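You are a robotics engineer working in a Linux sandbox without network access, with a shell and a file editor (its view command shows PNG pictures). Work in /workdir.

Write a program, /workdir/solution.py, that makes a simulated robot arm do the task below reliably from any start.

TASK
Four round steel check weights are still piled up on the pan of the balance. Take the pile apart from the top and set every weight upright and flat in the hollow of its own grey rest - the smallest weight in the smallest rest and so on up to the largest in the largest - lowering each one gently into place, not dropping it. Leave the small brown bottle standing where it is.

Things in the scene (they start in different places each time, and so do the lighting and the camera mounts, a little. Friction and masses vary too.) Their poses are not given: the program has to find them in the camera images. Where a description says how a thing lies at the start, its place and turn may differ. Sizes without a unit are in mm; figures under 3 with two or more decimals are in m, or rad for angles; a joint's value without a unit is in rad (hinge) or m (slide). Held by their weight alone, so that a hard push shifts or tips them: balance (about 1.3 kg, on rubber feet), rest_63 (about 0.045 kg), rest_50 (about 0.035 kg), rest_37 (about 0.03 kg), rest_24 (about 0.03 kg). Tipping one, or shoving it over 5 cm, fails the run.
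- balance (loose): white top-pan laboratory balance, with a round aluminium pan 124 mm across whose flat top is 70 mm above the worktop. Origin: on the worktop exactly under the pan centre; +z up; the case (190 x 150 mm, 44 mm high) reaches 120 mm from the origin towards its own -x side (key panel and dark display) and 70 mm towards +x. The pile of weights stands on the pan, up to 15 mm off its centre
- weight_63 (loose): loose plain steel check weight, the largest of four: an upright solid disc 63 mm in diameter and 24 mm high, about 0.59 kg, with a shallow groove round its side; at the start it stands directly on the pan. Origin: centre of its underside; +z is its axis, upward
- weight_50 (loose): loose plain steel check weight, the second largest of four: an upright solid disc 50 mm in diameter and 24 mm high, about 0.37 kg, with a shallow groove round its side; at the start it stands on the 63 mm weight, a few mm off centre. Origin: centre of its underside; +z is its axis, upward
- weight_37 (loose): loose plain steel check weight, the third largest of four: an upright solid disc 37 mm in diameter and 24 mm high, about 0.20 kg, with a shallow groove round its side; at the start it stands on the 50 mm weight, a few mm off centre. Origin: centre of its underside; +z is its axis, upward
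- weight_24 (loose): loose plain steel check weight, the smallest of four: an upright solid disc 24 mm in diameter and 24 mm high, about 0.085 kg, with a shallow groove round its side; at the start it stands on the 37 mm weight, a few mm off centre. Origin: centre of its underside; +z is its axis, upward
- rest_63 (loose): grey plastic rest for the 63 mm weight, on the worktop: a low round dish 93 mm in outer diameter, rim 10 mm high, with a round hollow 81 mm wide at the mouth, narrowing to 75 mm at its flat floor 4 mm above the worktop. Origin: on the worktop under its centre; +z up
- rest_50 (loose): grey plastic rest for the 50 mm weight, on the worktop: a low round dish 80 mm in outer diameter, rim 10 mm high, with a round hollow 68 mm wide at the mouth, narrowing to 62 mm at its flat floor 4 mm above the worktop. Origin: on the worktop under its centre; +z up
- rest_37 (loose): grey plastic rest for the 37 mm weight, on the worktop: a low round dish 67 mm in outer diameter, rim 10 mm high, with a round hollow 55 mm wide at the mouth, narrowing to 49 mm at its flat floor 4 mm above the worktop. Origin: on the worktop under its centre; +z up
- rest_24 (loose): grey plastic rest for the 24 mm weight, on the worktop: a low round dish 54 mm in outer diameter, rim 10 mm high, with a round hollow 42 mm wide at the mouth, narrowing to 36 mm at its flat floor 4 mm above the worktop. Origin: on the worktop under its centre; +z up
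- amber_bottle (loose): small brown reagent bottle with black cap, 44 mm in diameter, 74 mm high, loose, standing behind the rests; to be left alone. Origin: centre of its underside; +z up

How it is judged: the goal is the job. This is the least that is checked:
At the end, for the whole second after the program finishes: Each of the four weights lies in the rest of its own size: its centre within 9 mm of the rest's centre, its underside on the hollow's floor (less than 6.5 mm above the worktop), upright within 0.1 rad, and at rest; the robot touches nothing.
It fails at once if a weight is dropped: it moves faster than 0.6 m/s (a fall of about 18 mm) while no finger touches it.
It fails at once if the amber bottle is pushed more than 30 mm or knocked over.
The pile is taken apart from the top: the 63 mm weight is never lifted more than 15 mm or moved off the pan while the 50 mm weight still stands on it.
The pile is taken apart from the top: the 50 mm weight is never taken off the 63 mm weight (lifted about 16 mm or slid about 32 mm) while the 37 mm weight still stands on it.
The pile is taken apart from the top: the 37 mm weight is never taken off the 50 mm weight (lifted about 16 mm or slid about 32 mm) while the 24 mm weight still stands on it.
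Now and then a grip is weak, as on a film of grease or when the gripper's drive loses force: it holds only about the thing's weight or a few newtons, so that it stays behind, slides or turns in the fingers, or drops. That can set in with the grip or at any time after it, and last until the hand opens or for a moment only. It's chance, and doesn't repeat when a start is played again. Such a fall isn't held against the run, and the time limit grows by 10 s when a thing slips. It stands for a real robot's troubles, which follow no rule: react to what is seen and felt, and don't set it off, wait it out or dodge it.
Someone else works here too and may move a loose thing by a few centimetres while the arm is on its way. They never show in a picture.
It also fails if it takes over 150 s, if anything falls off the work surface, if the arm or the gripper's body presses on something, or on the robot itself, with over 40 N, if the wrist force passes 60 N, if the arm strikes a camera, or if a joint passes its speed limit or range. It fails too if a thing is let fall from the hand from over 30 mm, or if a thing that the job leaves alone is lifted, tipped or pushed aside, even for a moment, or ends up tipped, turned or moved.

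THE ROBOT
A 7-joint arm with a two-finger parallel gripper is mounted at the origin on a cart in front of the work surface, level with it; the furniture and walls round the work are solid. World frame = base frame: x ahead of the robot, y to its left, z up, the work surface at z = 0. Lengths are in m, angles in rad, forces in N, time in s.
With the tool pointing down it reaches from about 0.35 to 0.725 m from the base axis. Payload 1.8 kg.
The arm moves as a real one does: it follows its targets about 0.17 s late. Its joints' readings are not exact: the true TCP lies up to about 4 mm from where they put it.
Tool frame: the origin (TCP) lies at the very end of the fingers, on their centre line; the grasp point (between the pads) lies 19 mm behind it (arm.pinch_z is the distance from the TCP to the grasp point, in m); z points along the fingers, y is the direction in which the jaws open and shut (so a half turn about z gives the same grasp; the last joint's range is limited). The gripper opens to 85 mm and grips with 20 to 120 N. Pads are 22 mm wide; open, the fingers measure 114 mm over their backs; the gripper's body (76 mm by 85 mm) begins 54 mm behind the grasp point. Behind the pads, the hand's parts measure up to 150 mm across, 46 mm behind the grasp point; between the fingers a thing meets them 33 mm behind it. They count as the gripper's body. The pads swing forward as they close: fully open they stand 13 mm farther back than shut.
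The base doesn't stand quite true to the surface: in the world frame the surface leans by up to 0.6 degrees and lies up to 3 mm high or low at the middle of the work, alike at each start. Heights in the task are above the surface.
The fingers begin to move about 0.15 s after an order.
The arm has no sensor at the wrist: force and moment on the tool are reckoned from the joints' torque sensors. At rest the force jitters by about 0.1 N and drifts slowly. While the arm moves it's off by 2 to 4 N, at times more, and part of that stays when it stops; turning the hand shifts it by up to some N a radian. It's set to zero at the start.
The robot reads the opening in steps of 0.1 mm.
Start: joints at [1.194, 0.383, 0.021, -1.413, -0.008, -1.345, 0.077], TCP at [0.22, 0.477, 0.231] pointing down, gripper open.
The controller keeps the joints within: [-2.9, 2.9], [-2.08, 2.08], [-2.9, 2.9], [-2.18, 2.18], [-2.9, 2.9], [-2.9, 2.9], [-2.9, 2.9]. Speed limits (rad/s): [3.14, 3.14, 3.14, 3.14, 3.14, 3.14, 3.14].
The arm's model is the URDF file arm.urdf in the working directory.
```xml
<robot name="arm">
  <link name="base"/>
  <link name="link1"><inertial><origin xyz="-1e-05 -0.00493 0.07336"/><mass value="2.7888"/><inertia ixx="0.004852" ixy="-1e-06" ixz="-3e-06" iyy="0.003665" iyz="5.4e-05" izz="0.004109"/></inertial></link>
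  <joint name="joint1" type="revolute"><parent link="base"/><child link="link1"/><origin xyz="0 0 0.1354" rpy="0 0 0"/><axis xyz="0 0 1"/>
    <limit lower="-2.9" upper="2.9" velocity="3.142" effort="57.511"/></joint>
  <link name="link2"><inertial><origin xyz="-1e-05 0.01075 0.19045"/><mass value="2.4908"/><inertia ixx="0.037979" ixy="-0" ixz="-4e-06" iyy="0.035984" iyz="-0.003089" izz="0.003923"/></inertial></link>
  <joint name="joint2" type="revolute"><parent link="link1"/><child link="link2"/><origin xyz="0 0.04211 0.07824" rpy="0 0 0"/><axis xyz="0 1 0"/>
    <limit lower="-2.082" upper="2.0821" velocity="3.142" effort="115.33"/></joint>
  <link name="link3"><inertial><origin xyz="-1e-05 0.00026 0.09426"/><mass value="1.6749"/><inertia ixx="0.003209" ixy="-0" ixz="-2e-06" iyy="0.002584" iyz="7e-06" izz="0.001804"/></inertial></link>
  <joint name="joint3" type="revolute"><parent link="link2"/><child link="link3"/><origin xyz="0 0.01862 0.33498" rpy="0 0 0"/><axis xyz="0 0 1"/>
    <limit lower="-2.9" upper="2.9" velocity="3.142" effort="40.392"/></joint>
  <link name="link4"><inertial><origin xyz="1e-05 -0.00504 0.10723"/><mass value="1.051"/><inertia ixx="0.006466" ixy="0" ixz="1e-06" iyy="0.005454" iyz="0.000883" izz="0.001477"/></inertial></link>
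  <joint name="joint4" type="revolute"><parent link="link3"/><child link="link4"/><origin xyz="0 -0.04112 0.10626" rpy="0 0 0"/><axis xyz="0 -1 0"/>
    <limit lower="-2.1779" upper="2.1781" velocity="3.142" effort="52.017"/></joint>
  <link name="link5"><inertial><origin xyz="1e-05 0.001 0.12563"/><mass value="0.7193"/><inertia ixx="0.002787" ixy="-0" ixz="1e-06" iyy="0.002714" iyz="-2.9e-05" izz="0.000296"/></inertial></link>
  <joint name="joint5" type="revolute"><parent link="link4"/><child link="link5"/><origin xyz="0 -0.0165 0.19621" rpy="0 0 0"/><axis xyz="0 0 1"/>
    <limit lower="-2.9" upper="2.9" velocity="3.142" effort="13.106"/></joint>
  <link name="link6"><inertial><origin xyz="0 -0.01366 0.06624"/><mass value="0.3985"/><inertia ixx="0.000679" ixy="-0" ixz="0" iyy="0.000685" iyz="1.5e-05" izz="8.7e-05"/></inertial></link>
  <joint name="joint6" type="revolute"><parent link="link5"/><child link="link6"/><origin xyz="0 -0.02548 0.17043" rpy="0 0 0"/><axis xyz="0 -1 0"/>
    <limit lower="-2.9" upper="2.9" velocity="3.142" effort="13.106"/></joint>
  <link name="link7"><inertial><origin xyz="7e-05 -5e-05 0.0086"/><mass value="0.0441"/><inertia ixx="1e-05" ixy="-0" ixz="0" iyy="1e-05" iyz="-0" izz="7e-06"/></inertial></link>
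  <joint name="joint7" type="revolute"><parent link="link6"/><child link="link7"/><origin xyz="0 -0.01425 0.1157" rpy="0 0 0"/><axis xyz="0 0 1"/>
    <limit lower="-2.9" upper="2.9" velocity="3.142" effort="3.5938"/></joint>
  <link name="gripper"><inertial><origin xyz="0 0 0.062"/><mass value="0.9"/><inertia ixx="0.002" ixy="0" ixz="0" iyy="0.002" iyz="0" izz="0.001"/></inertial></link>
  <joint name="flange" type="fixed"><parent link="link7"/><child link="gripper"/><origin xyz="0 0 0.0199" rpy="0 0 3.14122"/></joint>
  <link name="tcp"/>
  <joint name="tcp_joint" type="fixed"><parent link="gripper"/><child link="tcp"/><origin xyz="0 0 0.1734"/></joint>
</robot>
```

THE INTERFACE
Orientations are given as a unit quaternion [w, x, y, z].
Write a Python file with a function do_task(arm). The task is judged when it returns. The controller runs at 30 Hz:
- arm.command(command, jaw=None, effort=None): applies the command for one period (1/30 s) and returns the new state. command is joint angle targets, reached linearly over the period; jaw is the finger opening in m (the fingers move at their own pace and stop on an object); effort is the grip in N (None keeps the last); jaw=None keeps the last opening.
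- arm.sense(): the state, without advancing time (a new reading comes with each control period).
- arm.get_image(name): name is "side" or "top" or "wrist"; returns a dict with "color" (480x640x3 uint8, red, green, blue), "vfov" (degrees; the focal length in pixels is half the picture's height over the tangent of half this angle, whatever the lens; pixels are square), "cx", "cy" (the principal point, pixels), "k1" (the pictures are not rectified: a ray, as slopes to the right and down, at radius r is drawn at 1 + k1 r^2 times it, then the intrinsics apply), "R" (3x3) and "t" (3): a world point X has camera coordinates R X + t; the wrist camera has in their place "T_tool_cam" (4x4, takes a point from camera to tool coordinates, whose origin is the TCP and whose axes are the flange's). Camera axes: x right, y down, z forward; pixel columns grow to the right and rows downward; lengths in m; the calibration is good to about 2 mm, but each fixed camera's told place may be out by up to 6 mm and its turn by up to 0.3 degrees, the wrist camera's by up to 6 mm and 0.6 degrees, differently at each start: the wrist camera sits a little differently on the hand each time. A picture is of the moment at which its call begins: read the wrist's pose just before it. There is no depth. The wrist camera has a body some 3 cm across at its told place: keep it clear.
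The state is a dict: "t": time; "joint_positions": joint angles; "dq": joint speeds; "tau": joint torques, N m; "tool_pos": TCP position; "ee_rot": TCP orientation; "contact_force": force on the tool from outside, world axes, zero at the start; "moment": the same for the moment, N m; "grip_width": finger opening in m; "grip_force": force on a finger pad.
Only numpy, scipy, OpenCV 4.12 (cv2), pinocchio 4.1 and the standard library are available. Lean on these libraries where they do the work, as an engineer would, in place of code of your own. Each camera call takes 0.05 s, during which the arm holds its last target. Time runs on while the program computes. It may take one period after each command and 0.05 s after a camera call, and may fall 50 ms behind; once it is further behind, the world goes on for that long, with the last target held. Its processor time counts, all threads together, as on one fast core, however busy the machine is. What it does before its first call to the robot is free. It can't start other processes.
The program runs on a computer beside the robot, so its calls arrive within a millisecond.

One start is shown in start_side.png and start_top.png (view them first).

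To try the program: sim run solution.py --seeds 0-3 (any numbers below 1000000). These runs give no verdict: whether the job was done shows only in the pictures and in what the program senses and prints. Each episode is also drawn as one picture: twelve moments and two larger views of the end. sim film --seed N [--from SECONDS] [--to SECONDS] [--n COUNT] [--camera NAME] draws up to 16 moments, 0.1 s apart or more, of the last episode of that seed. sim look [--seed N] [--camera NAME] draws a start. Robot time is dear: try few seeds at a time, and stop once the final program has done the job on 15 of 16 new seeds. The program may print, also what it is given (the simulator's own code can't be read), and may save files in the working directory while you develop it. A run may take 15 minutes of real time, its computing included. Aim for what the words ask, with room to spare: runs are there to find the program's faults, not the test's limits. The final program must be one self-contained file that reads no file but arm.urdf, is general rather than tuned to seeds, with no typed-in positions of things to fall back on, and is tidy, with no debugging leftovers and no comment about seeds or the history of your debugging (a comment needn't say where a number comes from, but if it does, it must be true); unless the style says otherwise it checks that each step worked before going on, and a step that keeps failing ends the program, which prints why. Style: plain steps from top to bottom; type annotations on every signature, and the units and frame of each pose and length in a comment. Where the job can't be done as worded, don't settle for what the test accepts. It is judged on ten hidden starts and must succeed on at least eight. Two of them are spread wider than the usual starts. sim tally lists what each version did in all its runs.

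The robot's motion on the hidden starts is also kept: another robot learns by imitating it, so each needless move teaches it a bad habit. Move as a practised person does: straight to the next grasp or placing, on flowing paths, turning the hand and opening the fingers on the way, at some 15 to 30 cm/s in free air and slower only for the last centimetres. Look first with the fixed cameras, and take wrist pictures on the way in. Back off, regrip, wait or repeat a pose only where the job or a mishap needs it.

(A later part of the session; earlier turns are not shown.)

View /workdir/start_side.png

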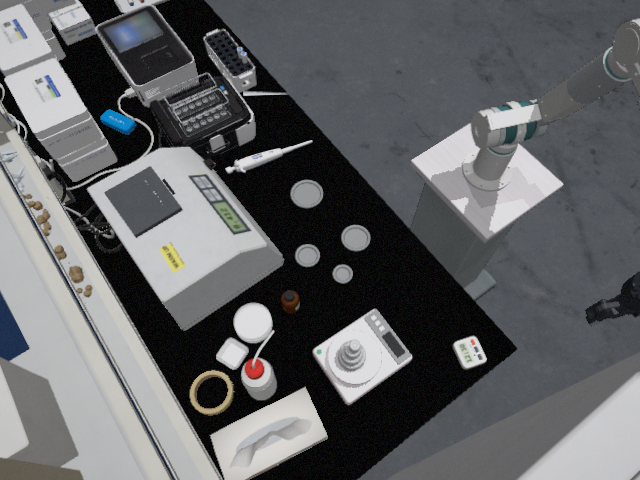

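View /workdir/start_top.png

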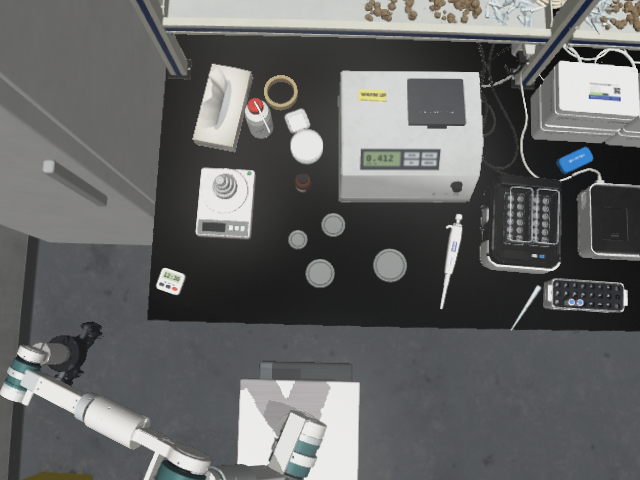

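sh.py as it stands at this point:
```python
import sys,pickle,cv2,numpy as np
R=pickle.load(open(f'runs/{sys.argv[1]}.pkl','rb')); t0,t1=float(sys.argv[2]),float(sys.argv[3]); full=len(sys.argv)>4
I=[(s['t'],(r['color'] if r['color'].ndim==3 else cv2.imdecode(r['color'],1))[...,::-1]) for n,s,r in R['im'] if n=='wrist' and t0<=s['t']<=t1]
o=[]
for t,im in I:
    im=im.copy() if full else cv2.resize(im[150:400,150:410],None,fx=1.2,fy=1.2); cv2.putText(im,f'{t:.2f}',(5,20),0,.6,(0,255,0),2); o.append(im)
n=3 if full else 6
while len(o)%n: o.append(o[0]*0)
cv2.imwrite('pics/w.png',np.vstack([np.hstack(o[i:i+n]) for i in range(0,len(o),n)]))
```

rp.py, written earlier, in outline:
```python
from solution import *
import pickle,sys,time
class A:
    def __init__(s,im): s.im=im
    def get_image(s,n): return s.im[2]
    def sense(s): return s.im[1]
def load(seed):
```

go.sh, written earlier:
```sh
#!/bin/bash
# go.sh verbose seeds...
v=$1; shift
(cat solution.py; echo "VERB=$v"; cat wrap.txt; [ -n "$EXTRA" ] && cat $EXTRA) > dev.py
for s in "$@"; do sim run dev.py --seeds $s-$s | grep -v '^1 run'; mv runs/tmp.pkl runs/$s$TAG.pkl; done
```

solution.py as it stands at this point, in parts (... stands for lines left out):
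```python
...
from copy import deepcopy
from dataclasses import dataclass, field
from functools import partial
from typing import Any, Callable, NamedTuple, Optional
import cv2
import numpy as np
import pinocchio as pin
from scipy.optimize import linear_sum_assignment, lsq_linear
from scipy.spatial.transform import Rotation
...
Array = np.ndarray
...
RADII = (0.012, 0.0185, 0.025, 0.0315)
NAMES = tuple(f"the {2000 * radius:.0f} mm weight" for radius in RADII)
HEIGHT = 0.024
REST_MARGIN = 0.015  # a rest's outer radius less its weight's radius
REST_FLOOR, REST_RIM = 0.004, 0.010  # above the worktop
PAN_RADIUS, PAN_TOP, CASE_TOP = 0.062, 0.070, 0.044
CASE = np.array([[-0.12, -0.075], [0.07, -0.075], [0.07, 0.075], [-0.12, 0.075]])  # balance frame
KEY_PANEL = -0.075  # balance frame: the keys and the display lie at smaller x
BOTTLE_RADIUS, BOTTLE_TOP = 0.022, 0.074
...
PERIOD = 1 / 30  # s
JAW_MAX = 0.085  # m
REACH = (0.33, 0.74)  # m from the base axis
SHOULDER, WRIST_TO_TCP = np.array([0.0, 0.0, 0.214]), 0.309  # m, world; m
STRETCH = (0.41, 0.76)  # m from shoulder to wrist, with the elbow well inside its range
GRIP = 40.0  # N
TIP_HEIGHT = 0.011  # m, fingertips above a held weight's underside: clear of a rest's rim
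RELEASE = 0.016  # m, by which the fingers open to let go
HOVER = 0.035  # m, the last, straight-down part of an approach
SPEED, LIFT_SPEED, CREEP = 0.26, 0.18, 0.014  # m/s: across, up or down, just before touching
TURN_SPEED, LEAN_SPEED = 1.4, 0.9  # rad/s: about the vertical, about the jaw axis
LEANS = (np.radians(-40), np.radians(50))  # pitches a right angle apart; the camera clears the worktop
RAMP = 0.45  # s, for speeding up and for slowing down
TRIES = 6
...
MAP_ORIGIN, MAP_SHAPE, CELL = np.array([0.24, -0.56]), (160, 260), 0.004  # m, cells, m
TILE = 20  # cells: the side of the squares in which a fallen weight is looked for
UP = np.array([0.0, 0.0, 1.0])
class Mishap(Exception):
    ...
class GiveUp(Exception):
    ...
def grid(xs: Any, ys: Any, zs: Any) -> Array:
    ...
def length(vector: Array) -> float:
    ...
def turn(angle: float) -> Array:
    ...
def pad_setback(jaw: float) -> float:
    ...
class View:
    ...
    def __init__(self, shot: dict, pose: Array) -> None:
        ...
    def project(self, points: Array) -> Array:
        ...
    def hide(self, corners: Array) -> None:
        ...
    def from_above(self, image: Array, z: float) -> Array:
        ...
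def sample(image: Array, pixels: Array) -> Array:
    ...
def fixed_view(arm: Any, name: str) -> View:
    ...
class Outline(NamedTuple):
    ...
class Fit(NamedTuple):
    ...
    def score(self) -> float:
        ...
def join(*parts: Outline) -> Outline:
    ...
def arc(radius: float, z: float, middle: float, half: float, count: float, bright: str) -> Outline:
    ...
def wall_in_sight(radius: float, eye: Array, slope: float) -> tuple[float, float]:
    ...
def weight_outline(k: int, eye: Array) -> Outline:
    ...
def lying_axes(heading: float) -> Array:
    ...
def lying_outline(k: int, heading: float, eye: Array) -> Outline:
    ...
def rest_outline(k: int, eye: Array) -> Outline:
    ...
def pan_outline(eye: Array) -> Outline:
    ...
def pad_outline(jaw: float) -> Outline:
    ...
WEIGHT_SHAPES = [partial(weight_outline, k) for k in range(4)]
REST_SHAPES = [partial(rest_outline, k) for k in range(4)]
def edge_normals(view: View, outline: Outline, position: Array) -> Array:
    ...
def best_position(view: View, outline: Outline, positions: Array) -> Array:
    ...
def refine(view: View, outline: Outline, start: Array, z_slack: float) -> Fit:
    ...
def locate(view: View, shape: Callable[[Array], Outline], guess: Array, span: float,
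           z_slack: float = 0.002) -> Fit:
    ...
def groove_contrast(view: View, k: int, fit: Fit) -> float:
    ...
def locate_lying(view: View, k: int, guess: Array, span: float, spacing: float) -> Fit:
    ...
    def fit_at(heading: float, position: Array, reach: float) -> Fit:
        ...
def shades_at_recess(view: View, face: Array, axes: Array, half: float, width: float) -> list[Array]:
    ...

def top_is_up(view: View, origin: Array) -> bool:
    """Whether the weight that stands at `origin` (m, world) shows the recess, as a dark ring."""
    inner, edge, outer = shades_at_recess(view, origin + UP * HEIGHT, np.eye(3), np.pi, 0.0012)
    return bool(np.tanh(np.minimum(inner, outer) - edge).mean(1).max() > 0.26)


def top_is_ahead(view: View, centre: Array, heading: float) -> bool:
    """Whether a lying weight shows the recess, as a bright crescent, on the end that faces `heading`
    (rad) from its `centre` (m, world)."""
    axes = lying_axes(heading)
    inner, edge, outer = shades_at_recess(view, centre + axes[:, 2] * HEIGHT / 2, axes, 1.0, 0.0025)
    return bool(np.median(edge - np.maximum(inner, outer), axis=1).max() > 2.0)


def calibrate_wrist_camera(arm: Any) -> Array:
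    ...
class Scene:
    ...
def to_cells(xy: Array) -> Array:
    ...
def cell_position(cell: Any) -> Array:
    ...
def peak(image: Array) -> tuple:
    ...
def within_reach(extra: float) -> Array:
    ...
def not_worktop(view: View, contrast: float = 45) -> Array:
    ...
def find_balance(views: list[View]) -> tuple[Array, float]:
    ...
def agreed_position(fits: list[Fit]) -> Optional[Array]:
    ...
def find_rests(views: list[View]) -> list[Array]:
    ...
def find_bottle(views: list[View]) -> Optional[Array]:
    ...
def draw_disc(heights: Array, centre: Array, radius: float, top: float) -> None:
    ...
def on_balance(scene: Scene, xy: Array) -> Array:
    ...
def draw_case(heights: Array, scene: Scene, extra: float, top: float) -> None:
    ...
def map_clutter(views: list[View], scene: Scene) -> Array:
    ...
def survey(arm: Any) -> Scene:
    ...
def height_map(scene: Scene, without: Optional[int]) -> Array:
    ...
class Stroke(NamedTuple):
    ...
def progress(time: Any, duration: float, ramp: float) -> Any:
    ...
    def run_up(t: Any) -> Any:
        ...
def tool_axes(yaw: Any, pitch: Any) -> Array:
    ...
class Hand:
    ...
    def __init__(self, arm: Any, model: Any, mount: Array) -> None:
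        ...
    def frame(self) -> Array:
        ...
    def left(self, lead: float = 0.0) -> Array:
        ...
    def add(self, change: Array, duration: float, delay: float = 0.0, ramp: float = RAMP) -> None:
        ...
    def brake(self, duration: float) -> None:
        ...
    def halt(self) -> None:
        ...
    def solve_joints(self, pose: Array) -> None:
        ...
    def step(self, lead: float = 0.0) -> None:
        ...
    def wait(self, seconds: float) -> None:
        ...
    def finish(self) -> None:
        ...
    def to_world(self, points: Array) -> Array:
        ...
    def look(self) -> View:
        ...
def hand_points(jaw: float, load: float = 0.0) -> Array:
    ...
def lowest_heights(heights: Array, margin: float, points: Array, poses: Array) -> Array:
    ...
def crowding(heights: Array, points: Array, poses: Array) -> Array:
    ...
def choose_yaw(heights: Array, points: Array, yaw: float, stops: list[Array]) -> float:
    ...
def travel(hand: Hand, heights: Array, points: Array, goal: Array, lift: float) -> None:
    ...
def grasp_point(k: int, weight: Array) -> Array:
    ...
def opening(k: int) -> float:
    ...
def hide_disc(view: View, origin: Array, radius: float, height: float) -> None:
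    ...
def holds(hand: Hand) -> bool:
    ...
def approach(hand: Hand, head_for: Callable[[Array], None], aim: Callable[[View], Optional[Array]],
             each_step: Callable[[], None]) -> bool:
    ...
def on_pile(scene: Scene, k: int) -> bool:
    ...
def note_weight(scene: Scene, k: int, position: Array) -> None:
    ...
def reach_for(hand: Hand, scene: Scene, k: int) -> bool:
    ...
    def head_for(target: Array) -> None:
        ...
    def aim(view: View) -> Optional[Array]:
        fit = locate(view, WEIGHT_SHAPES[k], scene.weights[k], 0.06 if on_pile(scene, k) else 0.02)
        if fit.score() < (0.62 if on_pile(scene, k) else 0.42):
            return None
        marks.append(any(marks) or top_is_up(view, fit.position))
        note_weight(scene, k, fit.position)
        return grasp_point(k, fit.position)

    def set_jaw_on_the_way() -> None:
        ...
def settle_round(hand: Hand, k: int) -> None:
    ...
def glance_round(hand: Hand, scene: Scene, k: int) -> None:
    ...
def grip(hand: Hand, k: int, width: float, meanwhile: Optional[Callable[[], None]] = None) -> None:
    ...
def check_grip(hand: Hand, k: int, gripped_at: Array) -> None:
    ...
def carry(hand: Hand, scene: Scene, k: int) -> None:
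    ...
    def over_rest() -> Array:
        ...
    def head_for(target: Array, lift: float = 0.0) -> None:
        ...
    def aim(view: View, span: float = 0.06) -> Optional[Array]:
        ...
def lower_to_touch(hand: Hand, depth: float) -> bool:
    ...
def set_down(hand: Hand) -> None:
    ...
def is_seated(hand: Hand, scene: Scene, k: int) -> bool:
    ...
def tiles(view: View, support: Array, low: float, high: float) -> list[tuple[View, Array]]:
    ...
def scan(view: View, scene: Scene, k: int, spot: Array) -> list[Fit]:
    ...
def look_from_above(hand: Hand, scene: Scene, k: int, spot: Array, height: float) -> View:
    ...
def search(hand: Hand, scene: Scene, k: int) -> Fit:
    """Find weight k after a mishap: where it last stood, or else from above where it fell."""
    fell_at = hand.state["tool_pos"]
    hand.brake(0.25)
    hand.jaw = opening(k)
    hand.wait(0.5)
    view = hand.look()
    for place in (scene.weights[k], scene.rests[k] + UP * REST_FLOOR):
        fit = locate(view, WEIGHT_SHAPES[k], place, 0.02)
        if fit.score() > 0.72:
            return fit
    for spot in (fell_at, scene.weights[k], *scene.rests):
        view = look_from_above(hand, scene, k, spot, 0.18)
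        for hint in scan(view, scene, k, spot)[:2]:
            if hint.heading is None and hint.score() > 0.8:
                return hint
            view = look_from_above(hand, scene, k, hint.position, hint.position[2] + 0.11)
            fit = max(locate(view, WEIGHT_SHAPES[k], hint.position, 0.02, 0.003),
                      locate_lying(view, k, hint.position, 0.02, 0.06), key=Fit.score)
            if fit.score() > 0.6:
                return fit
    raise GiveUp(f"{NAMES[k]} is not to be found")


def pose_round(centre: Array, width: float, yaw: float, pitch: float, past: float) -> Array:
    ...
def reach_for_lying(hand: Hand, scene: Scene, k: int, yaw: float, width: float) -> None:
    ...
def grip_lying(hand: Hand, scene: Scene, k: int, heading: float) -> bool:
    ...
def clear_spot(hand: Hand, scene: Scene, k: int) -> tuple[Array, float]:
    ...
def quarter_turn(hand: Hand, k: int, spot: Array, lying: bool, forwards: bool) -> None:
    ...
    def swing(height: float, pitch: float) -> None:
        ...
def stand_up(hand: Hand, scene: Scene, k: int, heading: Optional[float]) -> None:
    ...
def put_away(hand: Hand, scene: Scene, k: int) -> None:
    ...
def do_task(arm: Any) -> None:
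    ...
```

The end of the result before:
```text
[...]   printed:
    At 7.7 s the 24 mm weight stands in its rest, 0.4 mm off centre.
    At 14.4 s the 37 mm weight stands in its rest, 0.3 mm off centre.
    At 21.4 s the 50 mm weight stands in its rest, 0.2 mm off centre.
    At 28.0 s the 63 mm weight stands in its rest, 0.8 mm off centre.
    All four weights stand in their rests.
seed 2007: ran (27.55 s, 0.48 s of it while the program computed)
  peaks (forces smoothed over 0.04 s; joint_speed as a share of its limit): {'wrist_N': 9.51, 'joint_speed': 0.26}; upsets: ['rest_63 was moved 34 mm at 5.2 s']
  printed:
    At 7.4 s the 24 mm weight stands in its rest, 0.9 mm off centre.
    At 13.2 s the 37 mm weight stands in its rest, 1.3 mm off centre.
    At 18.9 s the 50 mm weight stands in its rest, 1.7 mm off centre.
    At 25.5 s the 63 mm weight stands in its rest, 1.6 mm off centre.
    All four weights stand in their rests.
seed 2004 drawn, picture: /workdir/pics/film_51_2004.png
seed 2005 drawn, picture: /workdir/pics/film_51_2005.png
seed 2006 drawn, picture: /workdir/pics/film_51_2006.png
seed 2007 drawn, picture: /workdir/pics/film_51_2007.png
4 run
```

```bash
cd /workdir; sim run solution.py --seeds 2008-2011
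```

```text
seed 2008: ran (29.41 s, 0.46 s of it while the program computed)
  peaks (forces smoothed over 0.04 s; joint_speed as a share of its limit): {'wrist_N': 8.73, 'joint_speed': 0.18}
  printed:
    At 7.1 s the 24 mm weight stands in its rest, 0.6 mm off centre.
    At 14.0 s the 37 mm weight stands in its rest, 1.3 mm off centre.
    At 21.0 s the 50 mm weight stands in its rest, 1.0 mm off centre.
    At 27.4 s the 63 mm weight stands in its rest, 1.1 mm off centre.
    All four weights stand in their rests.
seed 2009: ran (28.42 s, 0.49 s of it while the program computed)
  peaks (forces smoothed over 0.04 s; joint_speed as a share of its limit): {'wrist_N': 8.12, 'joint_speed': 0.19}; upsets: ['rest_63 was moved 31 mm at 5.1 s']
  printed:
    At 7.1 s the 24 mm weight stands in its rest, 0.4 mm off centre.
    At 13.0 s the 37 mm weight stands in its rest, 0.9 mm off centre.
    At 19.7 s the 50 mm weight stands in its rest, 1.0 mm off centre.
    At 26.4 s the 63 mm weight stands in its rest, 1.4 mm off centre.
    All four weights stand in their rests.
seed 2010: ran (30.97 s, 0.42 s of it while the program computed)
  peaks (forces smoothed over 0.04 s; joint_speed as a share of its limit): {'wrist_N': 8.47, 'joint_speed': 0.33}
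  printed:
    At 8.2 s the 24 mm weight stands in its rest, 0.4 mm off centre.
    At 14.9 s the 37 mm weight stands in its rest, 1.0 mm off centre.
    At 21.5 s the 50 mm weight stands in its rest, 1.0 mm off centre.
    At 28.9 s the 63 mm weight stands in its rest, 1.4 mm off centre.
    All four weights stand in their rests.
seed 2011: ran (28.92 s, 0.4 s of it while the program computed)
  peaks (forces smoothed over 0.04 s; joint_speed as a share of its limit): {'wrist_N': 9.58, 'joint_speed': 0.57}; upsets: ['rest_63 was moved 30 mm at 5.2 s']
  printed:
    At 7.3 s the 24 mm weight stands in its rest, 0.8 mm off centre.
    At 13.7 s the 37 mm weight stands in its rest, 1.0 mm off centre.
    At 20.5 s the 50 mm weight stands in its rest, 0.7 mm off centre.
    At 26.9 s the 63 mm weight stands in its rest, 1.1 mm off centre.
    All four weights stand in their rests.
seed 2008 drawn, picture: /workdir/pics/film_55_2008.png
seed 2009 drawn, picture: /workdir/pics/film_55_2009.png
seed 2010 drawn, picture: /workdir/pics/film_55_2010.png
seed 2011 drawn, picture: /workdir/pics/film_55_2011.png
4 run
```

```bash
cd /workdir; sim run solution.py --seeds 2012-2015
```

```text
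seed 2012: ran (41.18 s, 7.24 s of it while the program computed)
  peaks (forces smoothed over 0.04 s; joint_speed as a share of its limit): {'wrist_N': 7.55, 'joint_speed': 0.31}
  printed:
    At 3.5 s the 24 mm weight is not where it was.
    At 19.2 s the 24 mm weight stands in its rest, 0.8 mm off centre.
    At 26.0 s the 37 mm weight stands in its rest, 0.3 mm off centre.
    At 31.6 s the 50 mm weight stands in its rest, 0.7 mm off centre.
    At 34.6 s the grip on the 63 mm weight went weak before it was lifted.
    At 39.2 s the 63 mm weight stands in its rest, 1.1 mm off centre.
    All four weights stand in their rests.
seed 2013: ran (27.83 s, 0.42 s of it while the program computed)
  peaks (forces smoothed over 0.04 s; joint_speed as a share of its limit): {'wrist_N': 8.7, 'joint_speed': 0.42}; upsets: ['rest_63 was moved 24 mm at 5.4 s']
  printed:
    At 7.3 s the 24 mm weight stands in its rest, 1.3 mm off centre.
    At 13.6 s the 37 mm weight stands in its rest, 0.7 mm off centre.
    At 19.7 s the 50 mm weight stands in its rest, 0.8 mm off centre.
    At 25.8 s the 63 mm weight stands in its rest, 1.6 mm off centre.
    All four weights stand in their rests.
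seed 2014: ran (31.82 s, 0.44 s of it while the program computed)
  peaks (forces smoothed over 0.04 s; joint_speed as a share of its limit): {'wrist_N': 8.88, 'joint_speed': 0.39}; upsets: ['rest_63 was moved 28 mm at 5.2 s']
  printed:
    At 8.3 s the 24 mm weight stands in its rest, 1.0 mm off centre.
    At 16.2 s the 37 mm weight stands in its rest, 1.3 mm off centre.
    At 23.5 s the 50 mm weight stands in its rest, 1.1 mm off centre.
    At 29.8 s the 63 mm weight stands in its rest, 1.0 mm off centre.
    All four weights stand in their rests.
seed 2015: ran (30.78 s, 0.43 s of it while the program computed)
  peaks (forces smoothed over 0.04 s; joint_speed as a share of its limit): {'wrist_N': 10.58, 'joint_speed': 0.35}; upsets: ['rest_63 was moved 31 mm at 6.0 s']
  printed:
    At 8.1 s the 24 mm weight stands in its rest, 0.9 mm off centre.
    At 11.3 s the grip on the 37 mm weight went weak before it was lifted.
    At 16.4 s the 37 mm weight stands in its rest, 0.8 mm off centre.
    At 22.9 s the 50 mm weight stands in its rest, 0.7 mm off centre.
    At 28.8 s the 63 mm weight stands in its rest, 0.8 mm off centre.
    All four weights stand in their rests.
seed 2012 drawn, picture: /workdir/pics/film_59_2012.png
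seed 2013 drawn, picture: /workdir/pics/film_59_2013.png
seed 2014 drawn, picture: /workdir/pics/film_59_2014.png
seed 2015 drawn, picture: /workdir/pics/film_59_2015.png
4 run
```

View /workdir/pics/film_59_2012.png

```bash
cd /workdir; sed 's/T0=21/T0=0/' i3.txt > i4.txt; EXTRA=i4.txt ./go.sh 0 2012 | grep -v lying | head -60; python sh.py 2012 0 4.5 f
```

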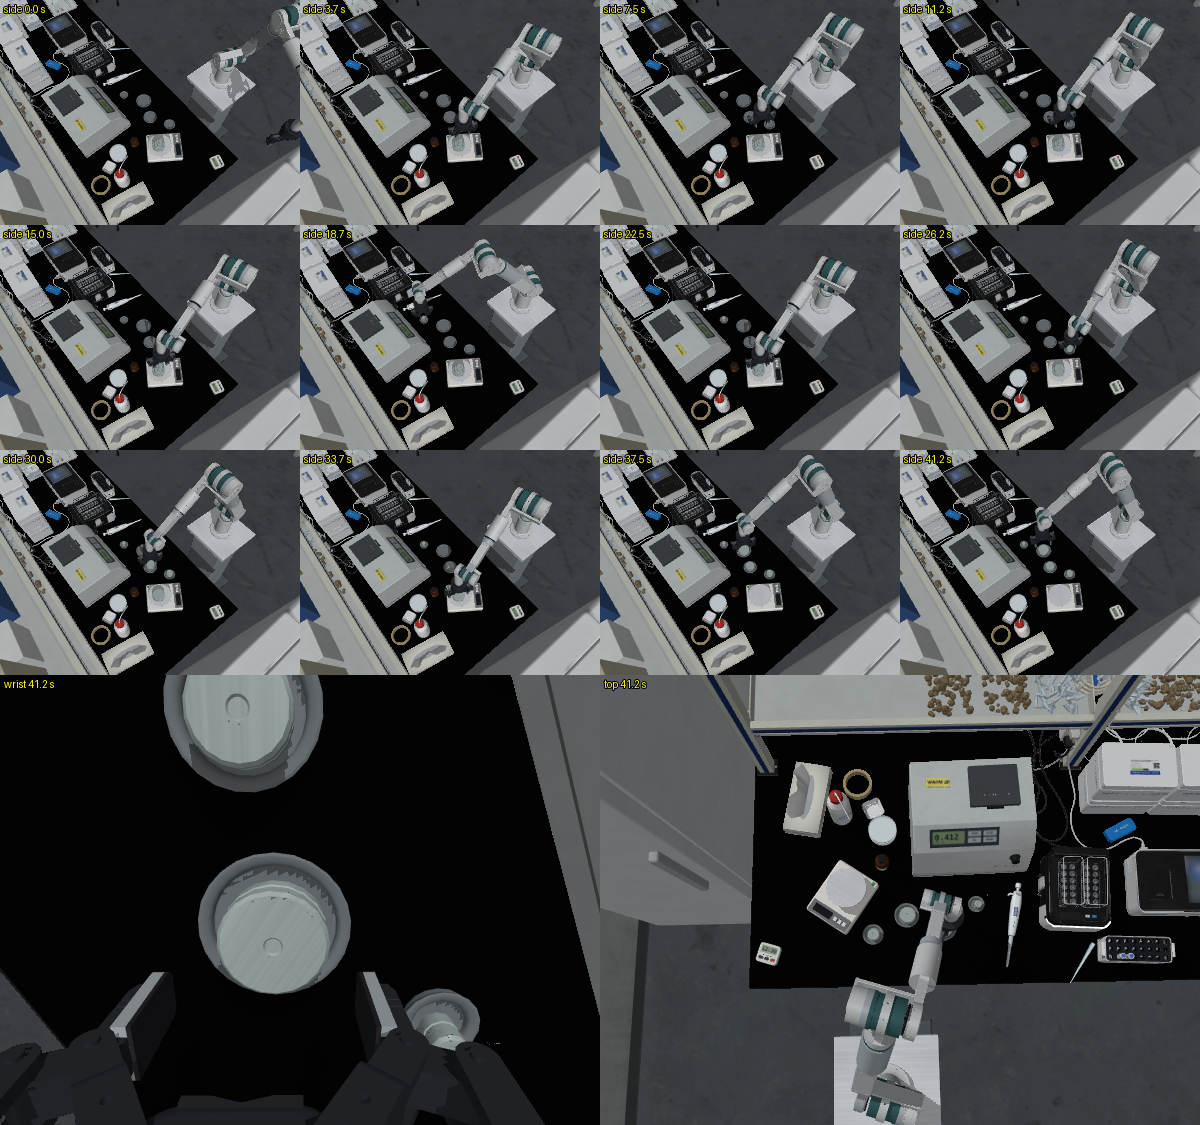

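```text
seed 2012: ran (28.62 s, 0.48 s of it while the program computed)
  peaks (forces smoothed over 0.04 s; joint_speed as a share of its limit): {'wrist_N': 9.81, 'joint_speed': 0.3}
  printed:
    yaw 1.14 [0.584 0.112 0.153] [0.]
    2.93 weight_outline [601.9 118.1 141.6] 0.55 0.93
    3.18 weight_outline [600.9 118.9 141.7] 0.61 1.0
    3.43 weight_outline [600.5 119.1 141.6] 0.63 1.0
    yaw 1.14 [0.6   0.119 0.153] [0.]
    3.68 weight_outline [600.6 119.1 141.6] 0.62 1.0
    3.93 weight_outline [601.1 119.4 141.4] 0.64 1.0
    4.18 weight_outline [600.6 119.2 141.4] 0.65 1.0
    4.43 weight_outline [600.9 119.5 141.3] 0.74 1.0
    4.75 pan_outline [5.961e+02 1.108e+02 3.000e-01] 0.83 0.87
    4.75 rest_outline [ 5.443e+02 -2.942e+02 -1.000e-01] 1.0 1.0
    4.75 rest_outline [ 5.503e+02 -2.868e+02 -3.000e-01] 1.0 1.0
    yaw 1.14 [ 0.547 -0.29   0.019] [0.38]
    7.17 weight_outline [ 548.7 -255.8   48.5] 0.71 0.59
    7.17 rest_outline [ 5.432e+02 -2.991e+02  3.000e-01] 0.84 0.37
    7.42 weight_outline [ 545.8 -289.7   44.1] 0.7 0.58
    7.42 rest_outline [ 5.425e+02 -2.972e+02  3.000e-01] 0.98 0.56
    7.67 weight_outline [ 543.1 -297.9   43.2] 0.71 0.59
    7.67 rest_outline [ 5.425e+02 -2.964e+02 -3.000e-01] 0.91 0.66
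    7.92 weight_outline [ 544.1 -298.3   34.5] 0.71 0.59
    7.92 rest_outline [ 5.426e+02 -2.962e+02 -3.000e-01] 0.93 0.6
    8.77 weight_outline [ 542.5 -297.     6. ] 0.7 1.0
    8.77 rest_outline [ 5.422e+02 -2.971e+02 -5.000e-01] 0.88 0.5
    At 8.8 s the 24 mm weight stands in its rest, 0.2 mm off centre.
    yaw 1.14 [0.601 0.119 0.128] [0.]
    10.65 weight_outline [540.2  86.  118. ] 0.46 0.81
    10.90 weight_outline [602.1 114.8 115.1] 0.73 1.0
    11.15 weight_outline [601.9 115.2 116.3] 0.65 1.0
    11.40 weight_outline [602.2 115.3 116.7] 0.73 1.0
    11.72 pan_outline [ 5.962e+02  1.105e+02 -1.000e-01] 0.87 0.85
    11.72 rest_outline [ 4.536e+02  3.390e+01 -2.000e-01] 1.0 1.0
    11.72 rest_outline [433.9  71.7  -0. ] 0.34 1.0
    yaw 1.14 [0.454 0.034 0.018] [0.]
    13.20 weight_outline [485.9  51.1  79.7] 0.96 0.75
    13.20 rest_outline [ 4.539e+02  2.900e+01 -2.000e-01] 0.98 0.43
    13.45 weight_outline [457.5  36.1  49.5] 0.96 0.74
    13.45 rest_outline [454.9  29.6  -0.6] 0.88 0.59
    13.70 weight_outline [455.   29.7  44.6] 0.97 0.75
    13.70 rest_outline [455.3  29.9  -0.9] 0.86 0.64
    13.95 weight_outline [455.8  29.5  34. ] 0.95 0.75
    13.95 rest_outline [455.4  30.1  -0.8] 0.9 0.59
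    15.03 weight_outline [456.   29.9   2.7] 0.86 1.0
    15.03 rest_outline [455.5  29.5   0.5] 0.75 0.57
    At 15.0 s the 37 mm weight stands in its rest, 0.7 mm off centre.
    yaw 1.14 [0.602 0.115 0.102] [0.]
    16.12 weight_outline [609.  116.2  92.4] 0.75 1.0
    16.37 weight_outline [604.3 114.1  90.6] 0.8 1.0
    16.62 weight_outline [603.4 113.5  91.2] 0.87 1.0
    16.87 weight_outline [603.9 114.2  92.4] 0.71 1.0
    17.18 pan_outline [5.964e+02 1.105e+02 2.000e-01] 0.91 0.82
    17.18 rest_outline [ 5.122e+02 -7.330e+01 -1.000e-01] 1.0 1.0
    17.18 rest_outline [ 5.187e+02 -6.540e+01 -3.000e-01] 0.78 1.0
    yaw 1.14 [ 0.515 -0.069  0.016] [0.]
    18.77 weight_outline [535.6 -33.   54.5] 0.89 0.79
    18.77 rest_outline [511.8 -77.5   0. ] 1.0 0.17
    19.02 weight_outline [518.2 -65.5  44.6] 0.94 0.78
    19.02 rest_outline [ 5.126e+02 -7.720e+01  5.000e-01] 1.0 0.5
```

View /workdir/pics/w.png

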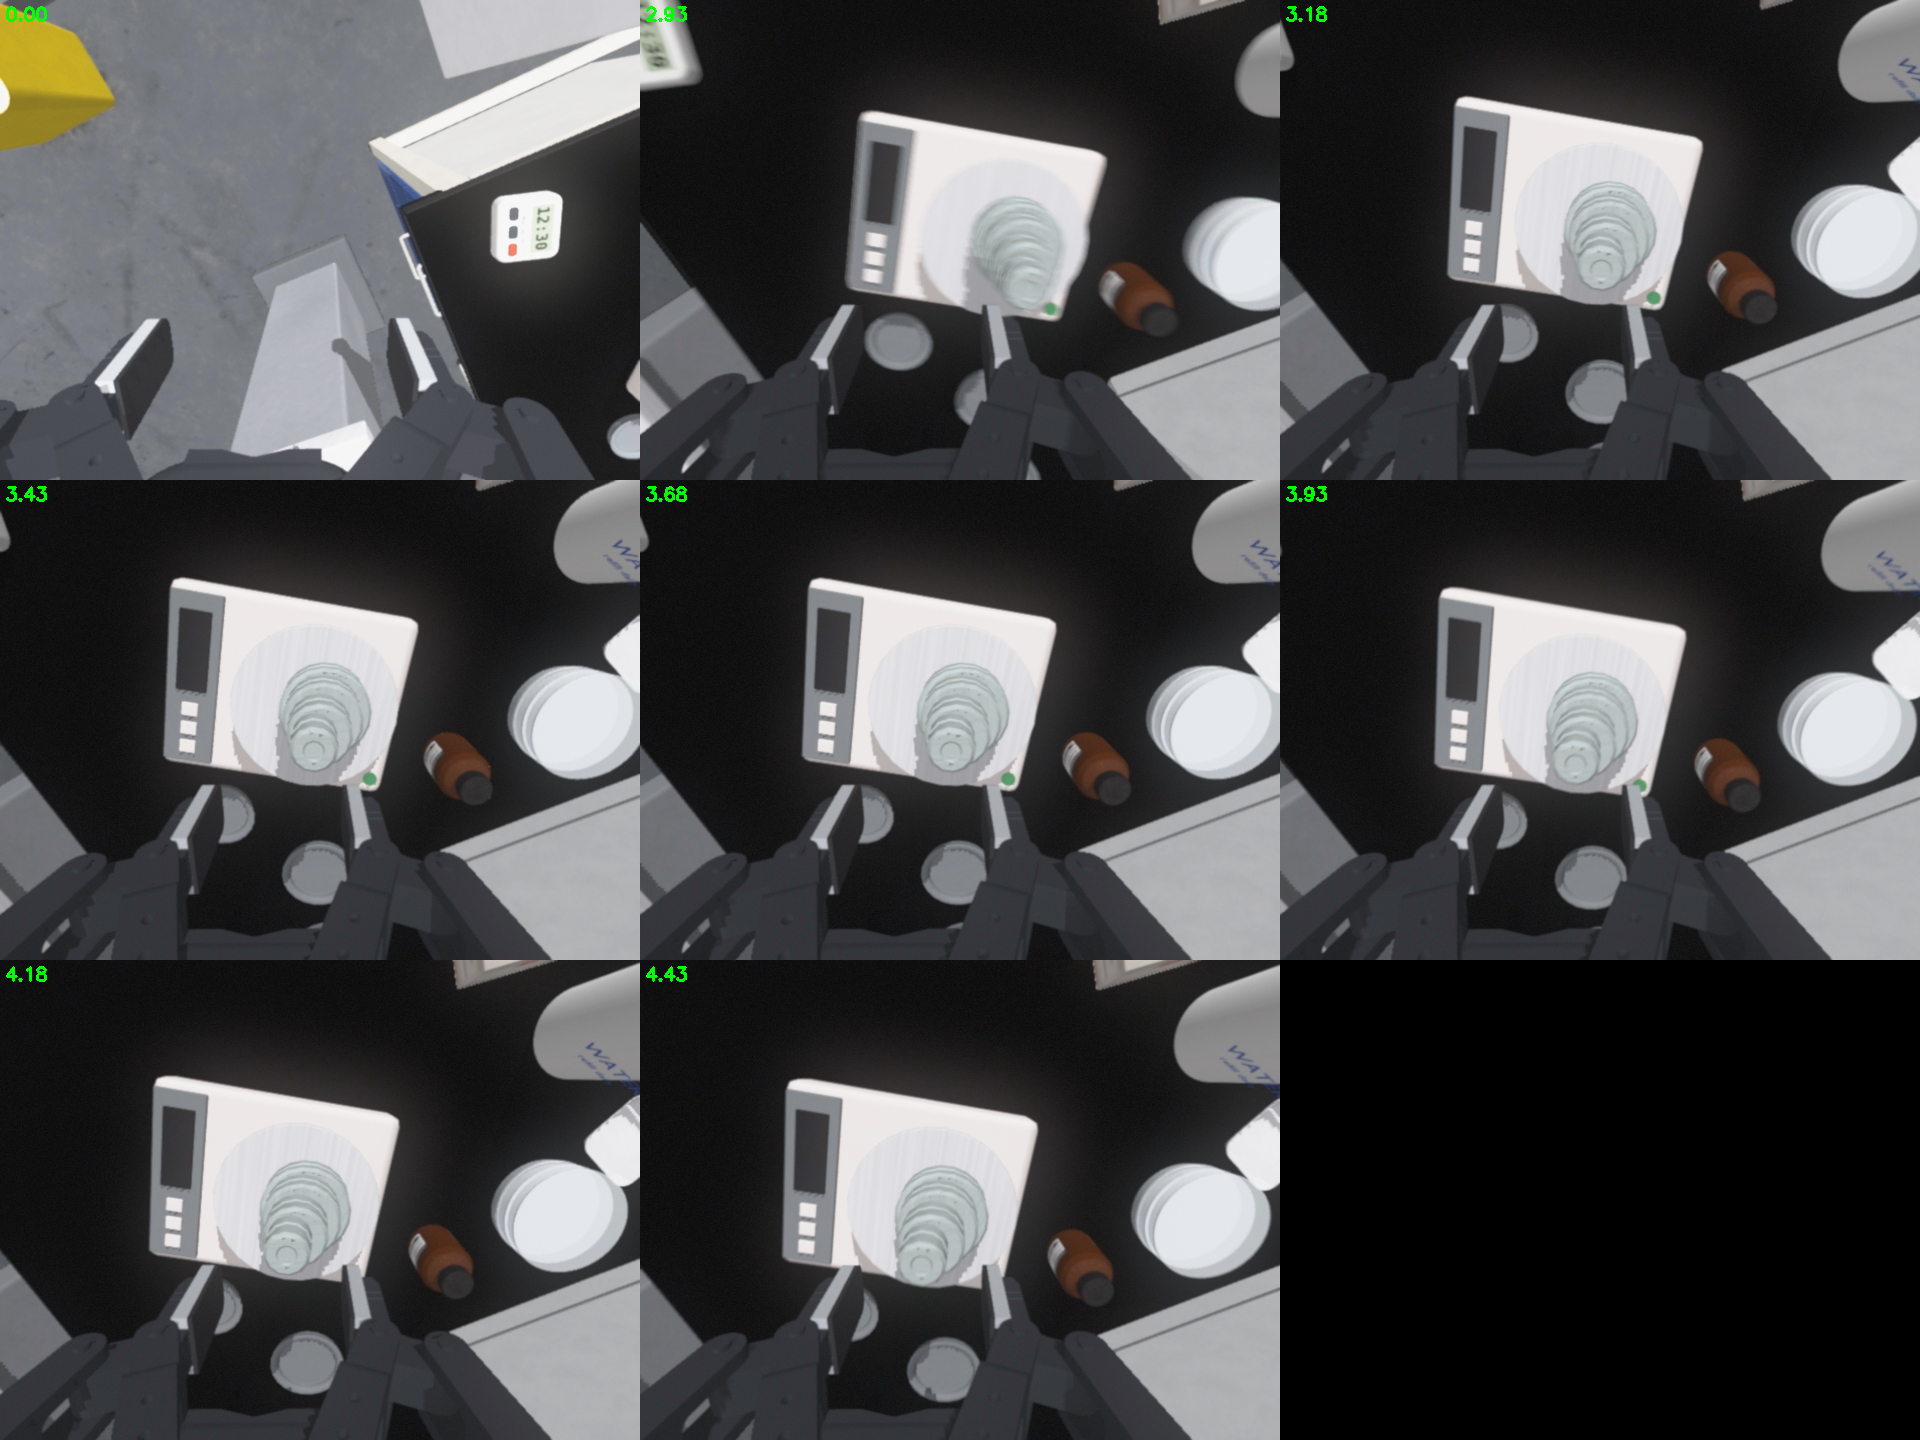

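```bash
cd /workdir; cat > t21.py <<'E'
from rp import *
def ring(view,o):
    inner, edge, outer = shades_at_recess(view, o + UP * HEIGHT, np.eye(3), np.pi, 0.0012)
    return np.tanh(np.minimum(inner, outer) - edge).mean(1).max()
FA=[]
for seed in '0 1 5 10 11 20 21 22 23 24 25 1001 2012'.split():
    try: R,look=load(seed)
    except Exception as e: print(seed,e); continue
    L=R['log']; G=[]
    for a,b in zip(L,L[1:]):
        if b[1]==0 and a[1]!=0:
            s=min(L,key=lambda l:abs(l[2]['t']-b[2]['t']-.4))[2]; G.append((b[2]['t'],s['tool_pos'],s['grip_width']))
    for t,p,w in G:
        k=int(round((0.153-p[2])/.026))
        if not 0<=k<4: continue
        g=np.r_[p[:2],PAN_TOP+HEIGHT*(3-k)]; row=[]
        for i,(n,st,r) in enumerate(R['im']):
            if n=='wrist' and t-2<st['t']<t and length(st['tool_pos'][:2]-p[:2])<.05 and st['tool_pos'][2]>p[2]+.01:
                h,v=look(i); f=locate(v,WEIGHT_SHAPES[k],g,.06); ok=length((f.position-g)[:2])<.007
                row.append(f"{'' if ok else 'X'}{f.score():.2f}/{ring(v,f.position):.2f}")
                for x in np.arange(-3,4)*.012:
                    for y in np.arange(-3,4)*.012:
                        a=locate(v,WEIGHT_SHAPES[k],g+[x,y,0],.007)
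                        if a.score()>.35 and length((a.position-g)[:2])>.008 and length((a.position-f.position)[:2])>.004: FA.append((a.score(),ring(v,a.position),k,length((a.position-g)[:2])*1e3))
        print(seed,k,*row)
FA=np.array(FA); np.set_printoptions(precision=2); print(len(FA)); print(FA[np.argsort(-FA[:,0])[:10]]); print(FA[np.argsort(-FA[:,1])[:15]])
E
python t21.py
```

```text
0 0 0.80/0.64 0.84/0.70
0 1 0.71/1.00 0.94/0.07
0 2 0.85/1.00 0.91/-0.11
0 3 0.90/1.00 0.92/0.32
1 0 0.63/0.56 0.89/0.50 0.91/0.88
1 1 0.85/0.85 0.89/0.89 0.91/0.85
1 2 0.79/1.00 0.90/0.89
1 3 0.82/0.30 0.93/0.92
5 0 0.49/-0.31 X0.81/0.69
5 0 0.76/1.00 0.84/0.94 0.91/0.62 0.94/1.00
5 1 0.86/1.00 0.89/0.87 0.89/1.00
5 2 0.90/1.00 0.95/1.00 0.93/1.00
5 3 0.94/1.00 0.97/1.00
10 0 0.67/0.99 0.81/0.86 0.88/0.85
10 1 0.88/0.87 0.93/0.80
10 1 0.91/0.86 0.90/0.90
10 2 0.81/0.93 0.93/0.86
10 2 0.93/0.85 0.94/0.87
10 3 0.96/0.89 0.95/0.88
11 0 X0.36/-0.20 0.68/0.46 0.65/0.43
11 1 0.71/0.39 0.71/0.37
11 2 0.86/0.37 0.72/0.36
11 3 0.80/0.38 0.82/0.38
20 0 X0.45/-0.26 0.76/0.57 0.74/0.55 0.80/0.56
20 0 0.80/0.56
20 1 X0.39/-0.01 0.78/0.44 0.82/0.46 0.87/0.45
20 2 0.55/0.45 0.71/0.51 0.80/0.54 0.82/0.54
20 3 0.82/0.47 0.79/0.52 0.80/0.54 0.80/0.54
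21 0 0.64/0.19 0.88/1.00 0.90/0.73 0.90/0.51
21 1 0.90/0.53 0.93/0.88 0.90/0.62 0.92/0.56
21 2 0.79/1.00 0.91/0.71 0.92/0.63 0.91/0.31
21 3 0.88/1.00 0.93/0.81 0.95/0.81 0.96/0.34
22 0 0.74/1.00 0.88/1.00 0.90/0.94 0.90/1.00
22 1 0.86/0.75 0.91/1.00 0.94/1.00 0.93/1.00
22 2 0.84/0.94 0.90/1.00 0.90/0.99 0.91/1.00
22 3 0.80/1.00 0.94/0.38 0.93/0.05 0.85/0.46
23 0 0.59/0.44 0.90/0.33 0.89/0.33 0.89/0.33
23 1 0.60/0.37 0.71/0.37 0.72/0.37 0.73/0.37
23 2 0.66/0.34 0.70/0.32 0.72/0.35 0.83/0.33
23 3 0.68/0.37 0.83/0.35 0.84/0.36 0.89/0.36
24 0 0.67/0.23 0.86/0.59 0.81/0.89 0.86/0.76
24 1 0.64/1.00 0.91/0.93 0.94/0.95 0.90/0.85
24 2 0.54/1.00 0.89/0.76 0.90/0.77 0.93/0.94
24 3 0.79/1.00 0.93/0.72 0.92/0.73 0.92/0.96
25 0 0.66/0.56 0.86/0.66 0.82/0.12 0.87/0.27
25 1 0.72/0.56 0.77/0.49 0.80/0.51 0.85/0.54
25 2 0.63/0.60 0.80/0.54 0.80/0.53 0.85/0.50
25 3 0.57/0.65 0.79/0.63 0.86/0.62 0.82/0.57
1001 0 X0.41/-0.21 0.87/1.00 0.88/0.72 0.81/0.67
1001 1 0.79/1.00 0.84/0.75 0.78/0.87 0.86/0.93
1001 2 0.80/1.00 0.92/0.94 0.92/0.82 0.91/0.84
1001 3 0.81/0.38 0.92/0.98 0.92/0.98 0.90/0.97
2012 0 0.52/0.10 0.62/0.42 0.63/0.43 0.61/0.43 0.64/0.39 0.65/0.43 0.74/0.43
2012 1 0.52/0.23 0.66/0.44 0.65/0.43 0.73/0.45
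2012 2 0.72/-0.16 0.76/0.41 0.88/0.43 0.71/0.43
2012 3 0.65/0.31 0.97/0.42 0.95/0.43 0.94/0.43
516
[[ 0.66  0.03  2.   16.11]
 [ 0.65 -0.15  2.   14.39]
 [ 0.64 -0.2   2.    9.74]
 [ 0.62 -0.16  2.   15.25]
 [ 0.62 -0.28  2.   17.61]
 [ 0.62  0.02  0.   41.47]
 [ 0.62 -0.24  2.   16.63]
 [ 0.62 -0.2   2.   14.71]
 [ 0.62 -0.2   2.   14.71]
 [ 0.61 -0.33  2.   17.6 ]]
[[ 0.52  0.45  0.   15.18]
 [ 0.55  0.25  1.   11.67]
 [ 0.49  0.23  1.   11.25]
 [ 0.49  0.23  1.   11.25]
 [ 0.55  0.18  1.   12.74]
 [ 0.43  0.16  2.   46.5 ]
 [ 0.4   0.16  2.   46.71]
 [ 0.39  0.15  2.   46.72]
 [ 0.52  0.14  2.    8.52]
 [ 0.57  0.14  2.   15.1 ]
 [ 0.39  0.08  3.   41.33]
 [ 0.38  0.08  1.   10.9 ]
 [ 0.36  0.08  1.   44.3 ]
 [ 0.61  0.07  0.   42.07]
 [ 0.39  0.07  0.    9.74]]
```

```bash
cd /workdir; cp solution.py sol_v47.py; python - <<'E'
s=open('solution.py').read()
def rep(a,b):
    global s
    assert s.count(a)==1,a
    s=s.replace(a,b)
rep('''def top_is_ahead(''','''def confirmed(view: View, fit: Fit, score: float) -> bool:
    """Whether a weight is where `fit` says: its outline reaches `score` or, as flat light leaves the
    outline faint, the recess shows in the middle of its top."""
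    return fit.score() > score or (fit.heading is None and fit.score() > 0.45 and top_is_up(view, fit.position))


def top_is_ahead(''')
rep("if fit.score() < (0.62 if on_pile(scene, k) else 0.42):","if not confirmed(view, fit, 0.62 if on_pile(scene, k) else 0.42):")
rep("if fit.score() > 0.72:","if confirmed(view, fit, 0.72):")
rep("            if fit.score() > 0.6:\n","            if confirmed(view, fit, 0.6):\n")
open('solution.py','w').write(s)
E
awk 'length>120' solution.py; md5sum solution.py; sim run solution.py --seeds 2012-2012
```

```text
095094a676a797efbb84a68952a8c63b  solution.py
seed 2012: ran (28.07 s, 0.47 s of it while the program computed)
  peaks (forces smoothed over 0.04 s; joint_speed as a share of its limit): {'wrist_N': 10.03, 'joint_speed': 0.3}
  printed:
    At 8.3 s the 24 mm weight stands in its rest, 1.0 mm off centre.
    At 14.6 s the 37 mm weight stands in its rest, 0.7 mm off centre.
    At 20.1 s the 50 mm weight stands in its rest, 0.9 mm off centre.
    At 26.1 s the 63 mm weight stands in its rest, 1.1 mm off centre.
    All four weights stand in their rests.
seed 2012 drawn, picture: /workdir/pics/film_61_2012.png
1 run
```

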